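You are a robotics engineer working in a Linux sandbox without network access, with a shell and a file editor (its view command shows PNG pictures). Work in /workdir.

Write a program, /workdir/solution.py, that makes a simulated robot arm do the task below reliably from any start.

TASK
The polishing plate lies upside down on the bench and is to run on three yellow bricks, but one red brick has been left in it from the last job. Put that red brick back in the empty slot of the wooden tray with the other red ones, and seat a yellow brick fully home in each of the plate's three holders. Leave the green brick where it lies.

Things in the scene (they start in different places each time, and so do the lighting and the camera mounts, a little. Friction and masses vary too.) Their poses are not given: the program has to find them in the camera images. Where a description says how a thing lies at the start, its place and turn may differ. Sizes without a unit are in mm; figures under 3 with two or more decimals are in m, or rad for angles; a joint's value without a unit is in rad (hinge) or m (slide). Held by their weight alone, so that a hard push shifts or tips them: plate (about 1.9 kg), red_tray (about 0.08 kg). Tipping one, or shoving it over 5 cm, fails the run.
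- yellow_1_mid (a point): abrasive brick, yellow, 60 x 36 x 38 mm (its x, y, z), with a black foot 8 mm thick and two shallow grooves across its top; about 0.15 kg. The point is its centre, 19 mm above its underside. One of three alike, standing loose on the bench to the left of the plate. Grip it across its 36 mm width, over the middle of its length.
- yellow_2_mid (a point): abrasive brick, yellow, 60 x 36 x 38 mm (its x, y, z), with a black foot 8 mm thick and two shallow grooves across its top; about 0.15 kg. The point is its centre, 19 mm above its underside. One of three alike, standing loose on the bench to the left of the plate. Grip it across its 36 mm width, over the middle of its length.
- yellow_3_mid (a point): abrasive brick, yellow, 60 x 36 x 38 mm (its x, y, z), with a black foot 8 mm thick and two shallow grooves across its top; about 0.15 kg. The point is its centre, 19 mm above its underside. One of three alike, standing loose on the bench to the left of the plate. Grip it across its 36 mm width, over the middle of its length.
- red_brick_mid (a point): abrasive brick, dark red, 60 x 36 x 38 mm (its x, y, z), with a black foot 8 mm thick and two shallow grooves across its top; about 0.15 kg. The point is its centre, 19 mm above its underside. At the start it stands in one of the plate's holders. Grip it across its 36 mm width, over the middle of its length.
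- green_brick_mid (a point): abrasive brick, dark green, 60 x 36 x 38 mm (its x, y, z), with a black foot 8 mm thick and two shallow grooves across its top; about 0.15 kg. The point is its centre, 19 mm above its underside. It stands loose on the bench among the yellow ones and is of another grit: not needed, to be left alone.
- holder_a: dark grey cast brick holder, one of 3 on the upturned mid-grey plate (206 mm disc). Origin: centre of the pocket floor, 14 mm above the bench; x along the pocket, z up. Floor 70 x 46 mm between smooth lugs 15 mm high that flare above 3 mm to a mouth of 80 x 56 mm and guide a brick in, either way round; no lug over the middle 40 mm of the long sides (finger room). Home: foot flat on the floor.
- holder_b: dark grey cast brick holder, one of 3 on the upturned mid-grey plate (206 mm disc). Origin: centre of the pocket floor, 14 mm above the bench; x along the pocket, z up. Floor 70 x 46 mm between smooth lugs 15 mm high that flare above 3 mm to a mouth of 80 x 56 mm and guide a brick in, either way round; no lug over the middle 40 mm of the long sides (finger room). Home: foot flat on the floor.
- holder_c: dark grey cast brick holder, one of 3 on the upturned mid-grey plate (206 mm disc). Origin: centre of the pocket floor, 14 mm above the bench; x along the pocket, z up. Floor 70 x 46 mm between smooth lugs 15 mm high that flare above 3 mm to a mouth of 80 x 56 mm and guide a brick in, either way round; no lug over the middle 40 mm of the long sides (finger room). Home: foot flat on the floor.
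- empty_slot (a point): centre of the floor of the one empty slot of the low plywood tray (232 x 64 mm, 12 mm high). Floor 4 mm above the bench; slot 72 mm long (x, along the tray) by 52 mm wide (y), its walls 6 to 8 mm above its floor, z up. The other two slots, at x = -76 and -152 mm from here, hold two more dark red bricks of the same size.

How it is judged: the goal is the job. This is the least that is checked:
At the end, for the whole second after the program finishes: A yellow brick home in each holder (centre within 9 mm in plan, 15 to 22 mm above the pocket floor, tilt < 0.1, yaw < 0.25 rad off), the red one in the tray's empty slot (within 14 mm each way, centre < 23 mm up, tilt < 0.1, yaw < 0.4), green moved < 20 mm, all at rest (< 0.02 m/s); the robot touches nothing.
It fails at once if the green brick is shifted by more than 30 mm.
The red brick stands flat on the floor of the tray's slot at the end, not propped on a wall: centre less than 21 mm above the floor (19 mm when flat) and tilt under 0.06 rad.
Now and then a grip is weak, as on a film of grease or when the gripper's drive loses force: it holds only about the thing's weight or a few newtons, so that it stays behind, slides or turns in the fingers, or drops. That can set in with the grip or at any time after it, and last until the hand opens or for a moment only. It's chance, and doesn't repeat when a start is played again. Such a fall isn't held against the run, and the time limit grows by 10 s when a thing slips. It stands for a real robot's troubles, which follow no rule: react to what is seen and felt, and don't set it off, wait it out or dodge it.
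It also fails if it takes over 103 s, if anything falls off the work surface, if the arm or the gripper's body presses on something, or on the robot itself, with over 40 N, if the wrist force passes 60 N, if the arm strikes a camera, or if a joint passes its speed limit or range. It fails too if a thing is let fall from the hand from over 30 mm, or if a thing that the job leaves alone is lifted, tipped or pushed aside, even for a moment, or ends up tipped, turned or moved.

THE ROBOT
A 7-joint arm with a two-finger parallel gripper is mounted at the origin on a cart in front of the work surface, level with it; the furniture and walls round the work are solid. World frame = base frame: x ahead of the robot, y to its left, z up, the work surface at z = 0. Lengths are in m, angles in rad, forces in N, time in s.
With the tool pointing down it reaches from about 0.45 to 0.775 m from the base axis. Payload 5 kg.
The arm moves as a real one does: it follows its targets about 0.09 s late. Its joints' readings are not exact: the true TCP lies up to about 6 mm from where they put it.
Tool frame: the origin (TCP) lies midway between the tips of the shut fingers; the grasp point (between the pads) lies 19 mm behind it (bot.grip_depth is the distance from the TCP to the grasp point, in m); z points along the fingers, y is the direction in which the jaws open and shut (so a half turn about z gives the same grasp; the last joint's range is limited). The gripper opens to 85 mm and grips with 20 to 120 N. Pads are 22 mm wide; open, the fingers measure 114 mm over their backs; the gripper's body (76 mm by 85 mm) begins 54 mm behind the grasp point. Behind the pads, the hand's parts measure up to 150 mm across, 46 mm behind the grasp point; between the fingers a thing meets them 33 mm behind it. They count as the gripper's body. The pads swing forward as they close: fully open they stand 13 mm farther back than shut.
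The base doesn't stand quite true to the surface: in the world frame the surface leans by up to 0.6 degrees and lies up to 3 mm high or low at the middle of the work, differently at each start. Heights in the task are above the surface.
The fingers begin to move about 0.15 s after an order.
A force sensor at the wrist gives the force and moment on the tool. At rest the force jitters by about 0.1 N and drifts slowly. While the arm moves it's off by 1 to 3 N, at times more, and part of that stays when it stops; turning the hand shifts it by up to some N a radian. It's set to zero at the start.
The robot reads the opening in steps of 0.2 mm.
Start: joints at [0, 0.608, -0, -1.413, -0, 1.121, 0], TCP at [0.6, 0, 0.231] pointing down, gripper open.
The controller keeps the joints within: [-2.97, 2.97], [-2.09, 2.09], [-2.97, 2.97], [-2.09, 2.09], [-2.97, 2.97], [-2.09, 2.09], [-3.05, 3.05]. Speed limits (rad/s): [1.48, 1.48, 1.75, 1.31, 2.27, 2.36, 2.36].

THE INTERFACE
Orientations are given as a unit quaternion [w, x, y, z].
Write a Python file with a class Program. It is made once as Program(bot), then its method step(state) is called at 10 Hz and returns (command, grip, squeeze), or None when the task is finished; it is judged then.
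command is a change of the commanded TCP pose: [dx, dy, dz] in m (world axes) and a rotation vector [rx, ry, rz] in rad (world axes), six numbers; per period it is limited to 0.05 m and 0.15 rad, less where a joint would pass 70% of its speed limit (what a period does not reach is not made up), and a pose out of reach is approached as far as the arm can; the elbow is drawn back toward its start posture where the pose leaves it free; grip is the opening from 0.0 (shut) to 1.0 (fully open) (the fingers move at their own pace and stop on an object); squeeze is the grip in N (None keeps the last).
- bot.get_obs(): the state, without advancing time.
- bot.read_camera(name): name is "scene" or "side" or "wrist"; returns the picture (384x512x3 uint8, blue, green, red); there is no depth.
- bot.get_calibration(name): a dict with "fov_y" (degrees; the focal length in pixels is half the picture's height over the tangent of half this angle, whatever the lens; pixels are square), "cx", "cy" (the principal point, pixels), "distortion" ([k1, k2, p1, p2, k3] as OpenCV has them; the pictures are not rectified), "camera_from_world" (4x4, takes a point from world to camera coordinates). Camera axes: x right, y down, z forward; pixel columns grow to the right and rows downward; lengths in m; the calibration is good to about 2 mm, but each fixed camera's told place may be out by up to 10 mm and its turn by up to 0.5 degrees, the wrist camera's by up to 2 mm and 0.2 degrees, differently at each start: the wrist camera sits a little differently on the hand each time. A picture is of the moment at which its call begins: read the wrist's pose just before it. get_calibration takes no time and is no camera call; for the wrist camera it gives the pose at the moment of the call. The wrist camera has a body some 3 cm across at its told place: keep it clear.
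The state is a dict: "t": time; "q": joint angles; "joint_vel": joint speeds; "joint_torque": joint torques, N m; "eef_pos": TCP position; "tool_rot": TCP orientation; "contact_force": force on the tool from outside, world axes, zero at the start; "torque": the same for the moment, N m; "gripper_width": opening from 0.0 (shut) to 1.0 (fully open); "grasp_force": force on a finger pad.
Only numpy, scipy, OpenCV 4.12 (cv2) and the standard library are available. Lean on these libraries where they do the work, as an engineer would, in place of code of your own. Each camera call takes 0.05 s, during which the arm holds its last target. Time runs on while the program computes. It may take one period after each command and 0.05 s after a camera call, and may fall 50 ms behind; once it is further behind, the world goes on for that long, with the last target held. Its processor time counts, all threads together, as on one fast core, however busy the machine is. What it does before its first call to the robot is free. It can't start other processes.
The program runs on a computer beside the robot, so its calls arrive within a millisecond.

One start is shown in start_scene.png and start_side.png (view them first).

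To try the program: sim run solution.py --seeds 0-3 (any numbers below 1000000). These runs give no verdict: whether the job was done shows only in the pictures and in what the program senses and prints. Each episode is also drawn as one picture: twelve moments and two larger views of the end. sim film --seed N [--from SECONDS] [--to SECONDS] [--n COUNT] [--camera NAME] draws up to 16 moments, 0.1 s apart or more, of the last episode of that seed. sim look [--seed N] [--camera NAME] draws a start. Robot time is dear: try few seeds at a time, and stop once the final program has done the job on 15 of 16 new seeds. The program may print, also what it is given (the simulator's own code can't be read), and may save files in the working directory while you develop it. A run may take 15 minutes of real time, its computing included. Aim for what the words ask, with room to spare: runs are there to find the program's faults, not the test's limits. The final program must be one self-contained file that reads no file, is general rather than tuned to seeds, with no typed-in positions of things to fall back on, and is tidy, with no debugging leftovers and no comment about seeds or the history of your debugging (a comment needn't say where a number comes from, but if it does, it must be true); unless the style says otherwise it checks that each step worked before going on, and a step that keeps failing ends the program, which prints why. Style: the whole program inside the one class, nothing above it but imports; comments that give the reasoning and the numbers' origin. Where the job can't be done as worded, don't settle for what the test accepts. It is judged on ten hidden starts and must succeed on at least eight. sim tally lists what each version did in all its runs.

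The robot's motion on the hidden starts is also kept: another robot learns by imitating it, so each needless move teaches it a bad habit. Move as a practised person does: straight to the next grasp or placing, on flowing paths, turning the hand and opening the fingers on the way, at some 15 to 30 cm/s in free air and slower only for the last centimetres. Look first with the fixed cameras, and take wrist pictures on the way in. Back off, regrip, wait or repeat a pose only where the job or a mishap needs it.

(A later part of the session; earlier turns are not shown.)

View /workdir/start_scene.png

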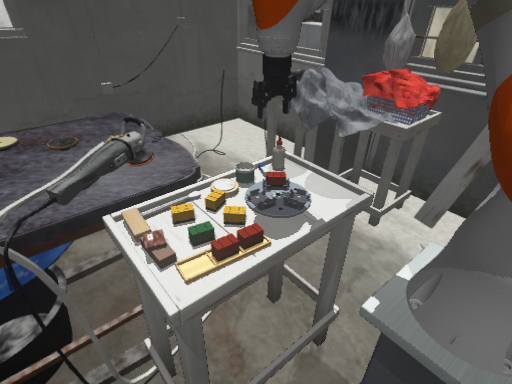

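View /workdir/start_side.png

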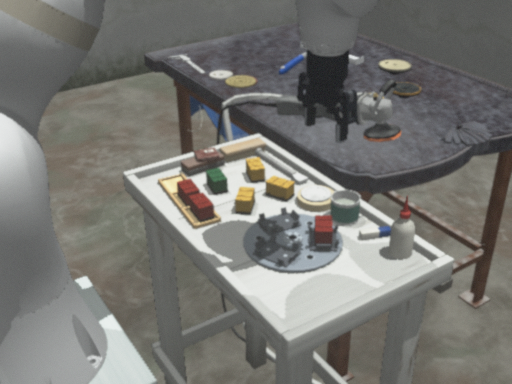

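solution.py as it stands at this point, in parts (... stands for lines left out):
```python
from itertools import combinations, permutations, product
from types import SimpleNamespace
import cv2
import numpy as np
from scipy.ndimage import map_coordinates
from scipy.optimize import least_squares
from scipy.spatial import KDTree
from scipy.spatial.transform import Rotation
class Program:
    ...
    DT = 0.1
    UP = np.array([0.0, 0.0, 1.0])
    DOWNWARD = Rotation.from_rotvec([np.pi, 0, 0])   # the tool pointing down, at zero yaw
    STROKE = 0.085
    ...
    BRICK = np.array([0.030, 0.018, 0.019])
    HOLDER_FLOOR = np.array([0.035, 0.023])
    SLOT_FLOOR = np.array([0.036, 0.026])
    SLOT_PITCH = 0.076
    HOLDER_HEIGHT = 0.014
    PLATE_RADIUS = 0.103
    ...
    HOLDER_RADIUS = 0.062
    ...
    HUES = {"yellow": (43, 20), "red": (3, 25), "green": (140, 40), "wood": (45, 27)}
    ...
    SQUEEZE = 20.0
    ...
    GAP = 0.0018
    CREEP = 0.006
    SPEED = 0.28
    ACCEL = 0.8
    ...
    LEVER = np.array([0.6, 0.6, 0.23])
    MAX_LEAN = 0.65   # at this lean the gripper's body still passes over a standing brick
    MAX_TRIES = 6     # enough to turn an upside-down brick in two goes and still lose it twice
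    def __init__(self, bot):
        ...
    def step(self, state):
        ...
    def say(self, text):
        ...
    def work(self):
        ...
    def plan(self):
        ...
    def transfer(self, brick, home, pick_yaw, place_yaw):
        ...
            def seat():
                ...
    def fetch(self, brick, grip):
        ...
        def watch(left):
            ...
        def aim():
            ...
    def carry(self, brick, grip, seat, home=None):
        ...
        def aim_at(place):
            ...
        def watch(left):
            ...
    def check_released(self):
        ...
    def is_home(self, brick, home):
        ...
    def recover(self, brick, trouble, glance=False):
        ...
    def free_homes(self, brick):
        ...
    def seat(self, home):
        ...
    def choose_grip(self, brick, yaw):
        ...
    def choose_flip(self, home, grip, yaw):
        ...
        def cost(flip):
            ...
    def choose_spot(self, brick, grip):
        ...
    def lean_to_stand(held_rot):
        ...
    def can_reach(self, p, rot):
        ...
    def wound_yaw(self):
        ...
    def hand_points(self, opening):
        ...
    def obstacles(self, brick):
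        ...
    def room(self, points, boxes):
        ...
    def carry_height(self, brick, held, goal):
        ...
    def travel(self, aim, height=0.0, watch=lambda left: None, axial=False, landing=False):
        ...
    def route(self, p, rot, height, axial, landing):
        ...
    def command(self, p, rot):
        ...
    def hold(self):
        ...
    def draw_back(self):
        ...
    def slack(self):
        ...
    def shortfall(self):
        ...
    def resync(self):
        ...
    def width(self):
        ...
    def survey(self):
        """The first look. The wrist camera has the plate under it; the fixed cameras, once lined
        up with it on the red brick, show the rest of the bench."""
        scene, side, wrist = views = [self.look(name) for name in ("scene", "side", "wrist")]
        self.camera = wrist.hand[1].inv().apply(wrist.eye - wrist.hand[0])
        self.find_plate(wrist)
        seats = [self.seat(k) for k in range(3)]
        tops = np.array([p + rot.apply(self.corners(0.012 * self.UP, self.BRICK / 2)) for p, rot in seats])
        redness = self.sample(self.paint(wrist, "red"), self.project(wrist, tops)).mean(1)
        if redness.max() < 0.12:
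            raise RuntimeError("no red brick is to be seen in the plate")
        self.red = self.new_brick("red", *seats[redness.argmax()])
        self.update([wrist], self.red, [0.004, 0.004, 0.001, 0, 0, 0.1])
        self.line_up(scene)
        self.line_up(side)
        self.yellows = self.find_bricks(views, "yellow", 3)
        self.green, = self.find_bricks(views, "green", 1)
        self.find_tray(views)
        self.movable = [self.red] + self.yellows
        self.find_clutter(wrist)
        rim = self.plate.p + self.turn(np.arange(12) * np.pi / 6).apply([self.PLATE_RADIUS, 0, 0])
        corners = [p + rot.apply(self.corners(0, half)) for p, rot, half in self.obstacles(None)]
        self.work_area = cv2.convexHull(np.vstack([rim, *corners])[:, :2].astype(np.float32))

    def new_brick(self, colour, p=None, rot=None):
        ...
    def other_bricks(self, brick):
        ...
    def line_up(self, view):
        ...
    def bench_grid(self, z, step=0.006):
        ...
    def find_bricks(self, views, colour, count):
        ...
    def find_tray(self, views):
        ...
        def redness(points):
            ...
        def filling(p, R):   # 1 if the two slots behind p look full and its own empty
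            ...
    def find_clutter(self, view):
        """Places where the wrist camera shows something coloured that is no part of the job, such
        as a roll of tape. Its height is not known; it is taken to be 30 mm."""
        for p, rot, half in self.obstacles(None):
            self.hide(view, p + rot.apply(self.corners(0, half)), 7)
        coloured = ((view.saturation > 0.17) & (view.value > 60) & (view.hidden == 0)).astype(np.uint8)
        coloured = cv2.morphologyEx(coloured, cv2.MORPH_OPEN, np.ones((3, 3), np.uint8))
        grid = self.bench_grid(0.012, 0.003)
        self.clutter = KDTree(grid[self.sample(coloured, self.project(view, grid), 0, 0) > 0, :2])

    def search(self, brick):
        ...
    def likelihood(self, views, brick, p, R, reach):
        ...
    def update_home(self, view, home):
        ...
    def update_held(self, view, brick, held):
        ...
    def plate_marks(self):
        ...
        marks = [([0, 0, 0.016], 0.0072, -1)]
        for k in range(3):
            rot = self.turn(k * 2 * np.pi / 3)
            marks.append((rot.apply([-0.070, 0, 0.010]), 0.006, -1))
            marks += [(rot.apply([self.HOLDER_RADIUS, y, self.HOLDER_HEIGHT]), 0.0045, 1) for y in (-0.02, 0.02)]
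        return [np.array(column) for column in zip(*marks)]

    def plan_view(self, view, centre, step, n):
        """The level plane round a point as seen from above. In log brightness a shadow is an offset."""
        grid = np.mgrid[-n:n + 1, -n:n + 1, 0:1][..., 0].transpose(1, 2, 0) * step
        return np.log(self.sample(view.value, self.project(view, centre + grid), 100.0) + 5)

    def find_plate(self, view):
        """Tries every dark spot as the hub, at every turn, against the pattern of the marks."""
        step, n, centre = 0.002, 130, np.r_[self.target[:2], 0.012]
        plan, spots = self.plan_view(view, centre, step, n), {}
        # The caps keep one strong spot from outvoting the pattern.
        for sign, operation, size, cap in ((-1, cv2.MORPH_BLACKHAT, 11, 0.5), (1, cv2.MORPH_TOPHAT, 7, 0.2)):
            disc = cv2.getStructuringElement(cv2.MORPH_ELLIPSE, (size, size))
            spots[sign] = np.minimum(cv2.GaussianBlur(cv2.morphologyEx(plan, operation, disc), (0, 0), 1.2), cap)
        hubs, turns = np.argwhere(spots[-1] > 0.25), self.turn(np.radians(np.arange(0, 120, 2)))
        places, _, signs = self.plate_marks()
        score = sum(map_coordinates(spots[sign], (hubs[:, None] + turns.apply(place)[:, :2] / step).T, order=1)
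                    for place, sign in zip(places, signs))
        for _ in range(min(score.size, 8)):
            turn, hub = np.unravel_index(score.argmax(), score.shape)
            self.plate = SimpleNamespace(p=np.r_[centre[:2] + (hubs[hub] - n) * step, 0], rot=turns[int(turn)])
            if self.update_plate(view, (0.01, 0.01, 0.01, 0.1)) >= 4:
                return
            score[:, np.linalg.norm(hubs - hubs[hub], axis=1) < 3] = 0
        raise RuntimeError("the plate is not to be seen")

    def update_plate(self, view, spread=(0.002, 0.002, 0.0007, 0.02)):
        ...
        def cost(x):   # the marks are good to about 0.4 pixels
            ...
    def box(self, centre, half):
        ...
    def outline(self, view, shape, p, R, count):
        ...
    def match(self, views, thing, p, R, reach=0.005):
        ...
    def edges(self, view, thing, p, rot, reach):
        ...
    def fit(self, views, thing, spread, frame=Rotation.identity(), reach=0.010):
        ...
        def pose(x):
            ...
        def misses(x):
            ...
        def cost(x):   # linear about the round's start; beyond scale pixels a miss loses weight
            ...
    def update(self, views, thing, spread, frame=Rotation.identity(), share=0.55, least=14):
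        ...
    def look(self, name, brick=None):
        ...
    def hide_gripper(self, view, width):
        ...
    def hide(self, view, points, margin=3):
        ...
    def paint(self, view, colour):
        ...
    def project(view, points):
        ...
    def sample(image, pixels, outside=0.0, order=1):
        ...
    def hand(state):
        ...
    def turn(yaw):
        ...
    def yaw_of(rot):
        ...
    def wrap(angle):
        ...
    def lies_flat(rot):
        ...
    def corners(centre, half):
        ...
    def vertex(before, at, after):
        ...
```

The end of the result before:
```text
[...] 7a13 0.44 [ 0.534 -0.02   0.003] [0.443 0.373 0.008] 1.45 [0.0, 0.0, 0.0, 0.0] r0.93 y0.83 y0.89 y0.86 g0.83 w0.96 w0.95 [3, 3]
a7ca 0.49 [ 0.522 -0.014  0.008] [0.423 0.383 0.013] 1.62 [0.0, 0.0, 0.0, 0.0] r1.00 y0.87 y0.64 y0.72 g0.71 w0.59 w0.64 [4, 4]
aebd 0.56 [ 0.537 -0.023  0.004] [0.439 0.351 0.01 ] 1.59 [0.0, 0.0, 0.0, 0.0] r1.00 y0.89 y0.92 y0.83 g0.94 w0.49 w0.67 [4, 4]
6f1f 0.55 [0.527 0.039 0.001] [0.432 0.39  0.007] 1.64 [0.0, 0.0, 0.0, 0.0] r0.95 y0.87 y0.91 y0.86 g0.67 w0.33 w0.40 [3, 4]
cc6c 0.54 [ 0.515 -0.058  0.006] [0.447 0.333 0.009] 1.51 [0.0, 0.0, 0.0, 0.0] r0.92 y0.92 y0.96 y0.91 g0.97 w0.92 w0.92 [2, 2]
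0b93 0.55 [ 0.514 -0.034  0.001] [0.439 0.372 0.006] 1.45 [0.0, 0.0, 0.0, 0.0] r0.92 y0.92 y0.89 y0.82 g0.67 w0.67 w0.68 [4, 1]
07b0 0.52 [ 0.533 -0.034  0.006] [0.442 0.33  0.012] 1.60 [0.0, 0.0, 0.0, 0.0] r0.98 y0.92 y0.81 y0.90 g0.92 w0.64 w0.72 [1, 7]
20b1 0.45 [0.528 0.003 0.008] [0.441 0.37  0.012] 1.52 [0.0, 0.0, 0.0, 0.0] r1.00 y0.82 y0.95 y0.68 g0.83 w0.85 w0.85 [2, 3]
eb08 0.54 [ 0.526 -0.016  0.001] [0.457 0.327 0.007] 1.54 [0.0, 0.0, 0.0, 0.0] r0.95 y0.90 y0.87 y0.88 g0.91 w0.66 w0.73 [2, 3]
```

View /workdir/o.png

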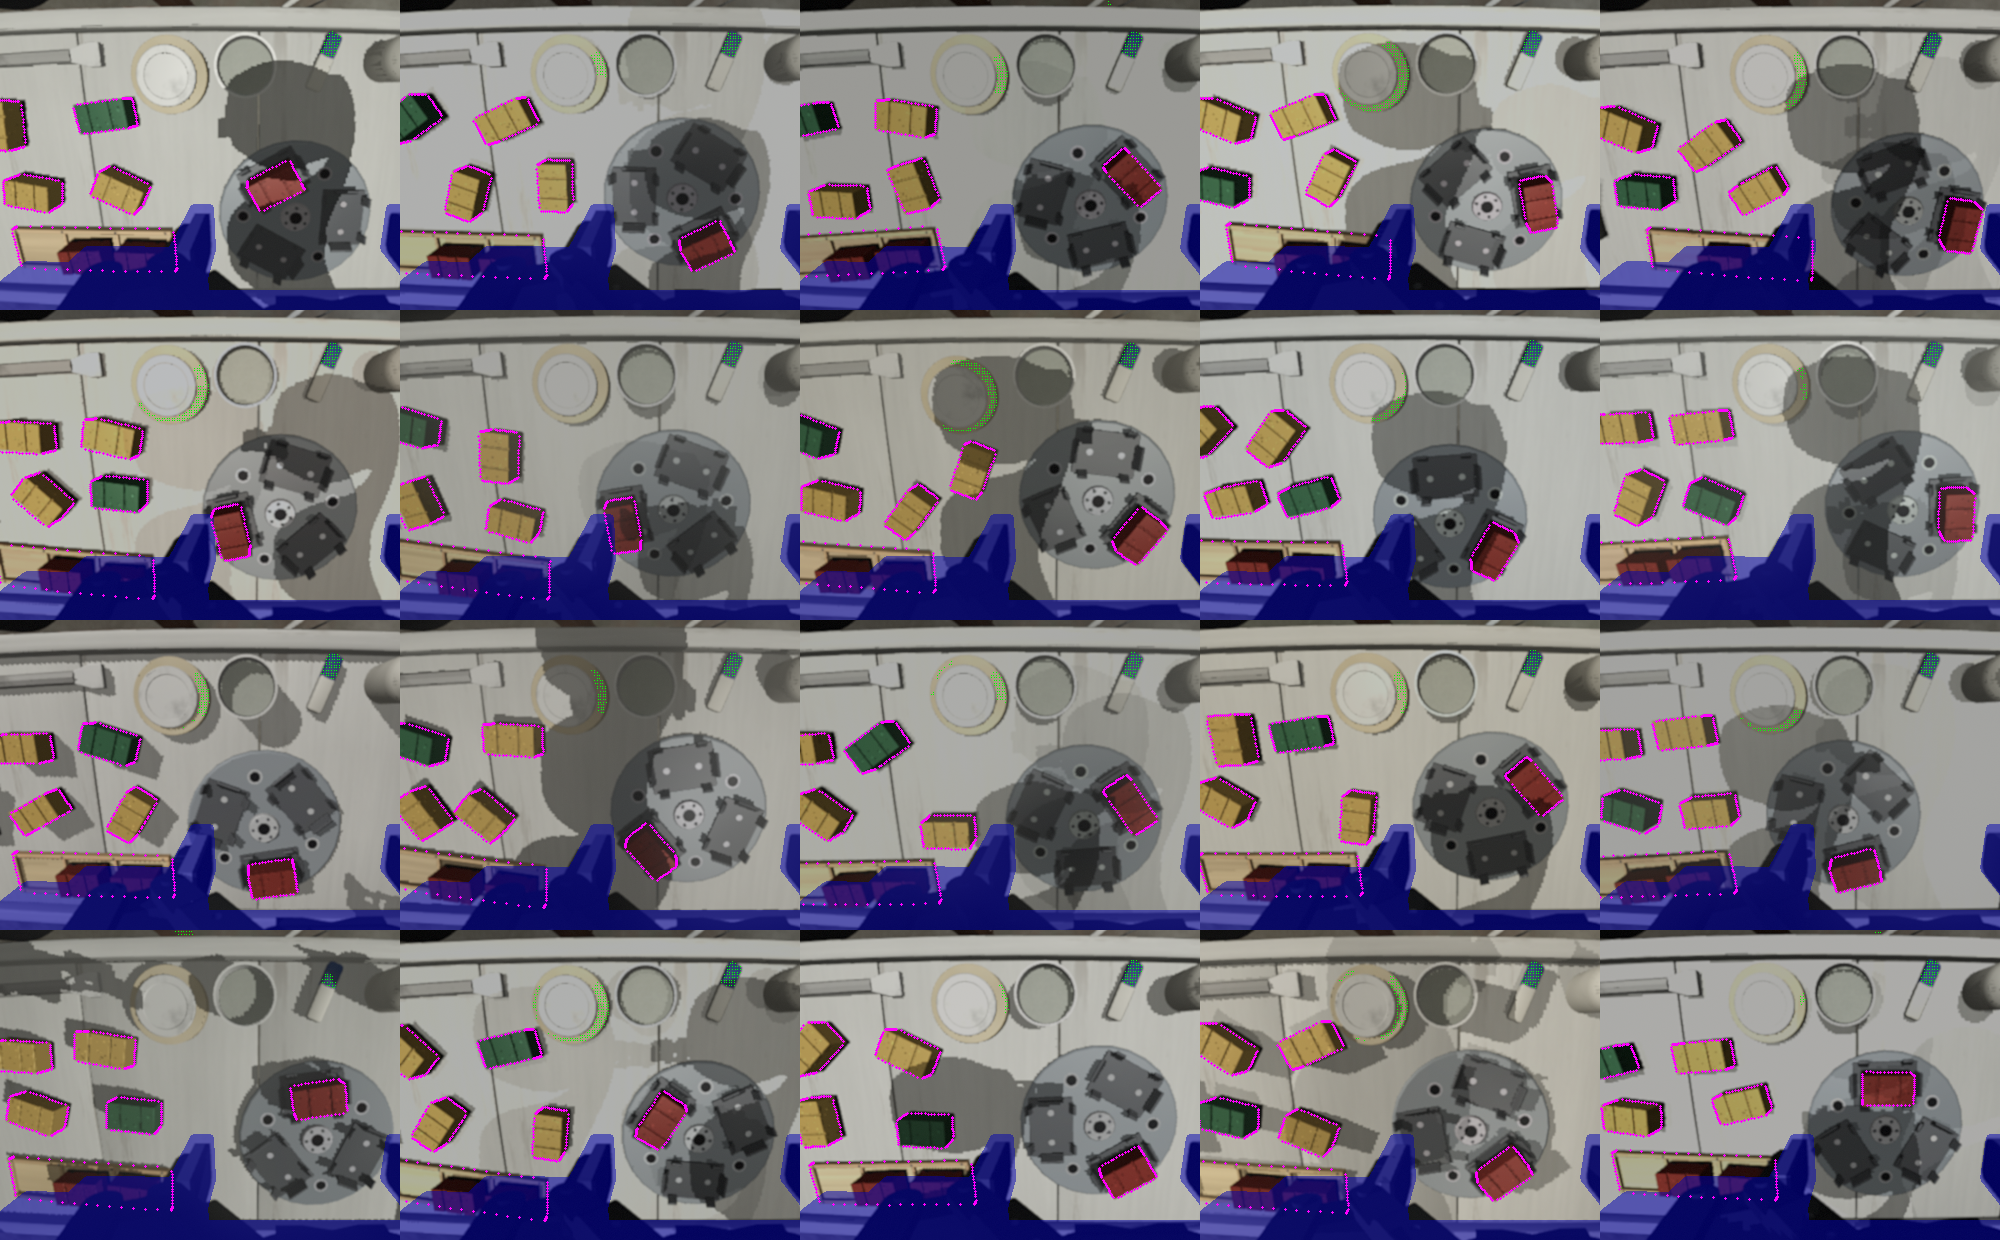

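```bash
cd /workdir; python3 - <<'E'
s=open('solution.py').read()
def rep(a,b):
    global s
    assert s.count(a)==1,a
    s=s.replace(a,b)
rep('''        redness = self.sample(self.paint(wrist, "red"), self.project(wrist, tops)).mean(1)
''','''        redness = np.mean([self.sample(self.paint(view, "red"), self.project(view, tops)) for view in views], (0, 2))
''')
rep("0.1)) >= 4:","0.1)) >= 3:")
rep("view.saturation > 0.17","view.saturation > 0.115")
rep('''        coloured = ((view''','''        self.hide(view, self.plate_rim(), 7)
        coloured = ((view''')
rep('''        rim = self.plate.p + self.turn(np.arange(12) * np.pi / 6).apply([self.PLATE_RADIUS, 0, 0])
''','')
rep("np.vstack([rim, *corners])","np.vstack([self.plate_rim(), *corners])")
rep('''    def plan_view(''','''    def plate_rim(self):
        return self.plate.p + self.turn(np.arange(24) * np.pi / 12).apply([self.PLATE_RADIUS, 0, 0])

    def plan_view(''')
open('solution.py','w').write(s)
E
OMP_NUM_THREADS=1 python3 all.py | cut -c1-90
```

View /workdir/o.png

```text
d8ab 0.52 [0.521 0.031 0.004] [0.435 0.352 0.01 ] 1.57 [0.0, 0.0, 0.0, 0.0] r1.00 y0.88 y0
a430 0.50 [0.521 0.024 0.005] [0.449 0.385 0.011] 1.41 [0.0, 0.0, 0.0, 0.0] r1.00 y0.96 y0
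0095 0.53 [ 0.508 -0.026  0.001] [0.439 0.395 0.006] 1.48 [0.0, 0.0, 0.0, 0.0] r1.00 y0.86
7c89 0.56 [ 0.501 -0.03   0.   ] [0.448 0.329 0.006] 1.57 [0.0, 0.0, 0.0, 0.0] r0.92 y0.82
6fe2 0.48 [ 0.53  -0.011  0.005] [0.442 0.373 0.011] 1.56 [0.0, 0.0, 0.0, 0.0] r1.00 y0.89
7048 0.57 [ 0.522 -0.022  0.006] [0.438 0.376 0.012] 1.65 [0.0, 0.0, 0.0, 0.0] r1.00 y0.92
2090 0.57 [ 0.517 -0.018 -0.   ] [0.451 0.308 0.006] 1.49 [0.0, 0.0, 0.0, 0.0] r0.95 y0.66
ea38 0.55 [ 0.511 -0.046  0.003] [0.447 0.276 0.009] 1.51 [0.0, 0.0, 0.0, 0.0] r0.92 y0.94
0eed 0.60 [ 0.522 -0.009  0.004] [0.435 0.361 0.01 ] 1.50 [0.0, 0.0, 0.0, 0.0] r0.98 y0.85
509f 0.49 [ 0.528 -0.     0.004] [0.442 0.367 0.01 ] 1.45 [0.0, 0.0, 0.0, 0.0] r0.90 y0.86
31d4 0.51 [ 0.54  -0.032  0.003] [0.44  0.39  0.009] 1.52 [0.0, 0.0, 0.0, 0.0] r0.98 y0.94
b105 0.52 [0.509 0.031 0.005] [0.442 0.373 0.01 ] 1.58 [0.0, 0.0, 0.0, 0.0] r0.92 y0.79 y0
6d09 0.52 [ 0.527 -0.039  0.004] [0.44  0.389 0.01 ] 1.64 [0.0, 0.0, 0.0, 0.0] r0.88 y0.97
3c6a 0.51 [ 0.514  0.012 -0.   ] [0.438 0.334 0.003] 1.56 [0.0, 0.0, 0.0, 0.0] r1.00 y0.86
7a13 0.53 [ 0.534 -0.02   0.003] [0.443 0.373 0.008] 1.45 [0.0, 0.0, 0.0, 0.0] r0.93 y0.83
a7ca 0.53 [ 0.522 -0.014  0.008] [0.423 0.383 0.013] 1.62 [0.0, 0.0, 0.0, 0.0] r1.00 y0.87
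aebd 0.57 [ 0.537 -0.023  0.004] [0.439 0.351 0.01 ] 1.59 [0.0, 0.0, 0.0, 0.0] r1.00 y0.89
6f1f 0.51 [0.527 0.039 0.001] [0.432 0.39  0.007] 1.64 [0.0, 0.0, 0.0, 0.0] r0.95 y0.87 y0
cc6c 0.52 [ 0.515 -0.058  0.006] [0.447 0.333 0.009] 1.51 [0.0, 0.0, 0.0, 0.0] r0.92 y0.92
0b93 0.46 [ 0.514 -0.034  0.001] [0.439 0.372 0.006] 1.45 [0.0, 0.0, 0.0, 0.0] r0.92 y0.92
07b0 0.53 [ 0.533 -0.034  0.006] [0.442 0.33  0.012] 1.60 [0.0, 0.0, 0.0, 0.0] r0.98 y0.92
20b1 0.52 [0.528 0.003 0.008] [0.441 0.37  0.012] 1.52 [0.0, 0.0, 0.0, 0.0] r1.00 y0.82 y0
eb08 0.54 [ 0.526 -0.016  0.001] [0.457 0.327 0.007] 1.54 [0.0, 0.0, 0.0, 0.0] r0.95 y0.90
```

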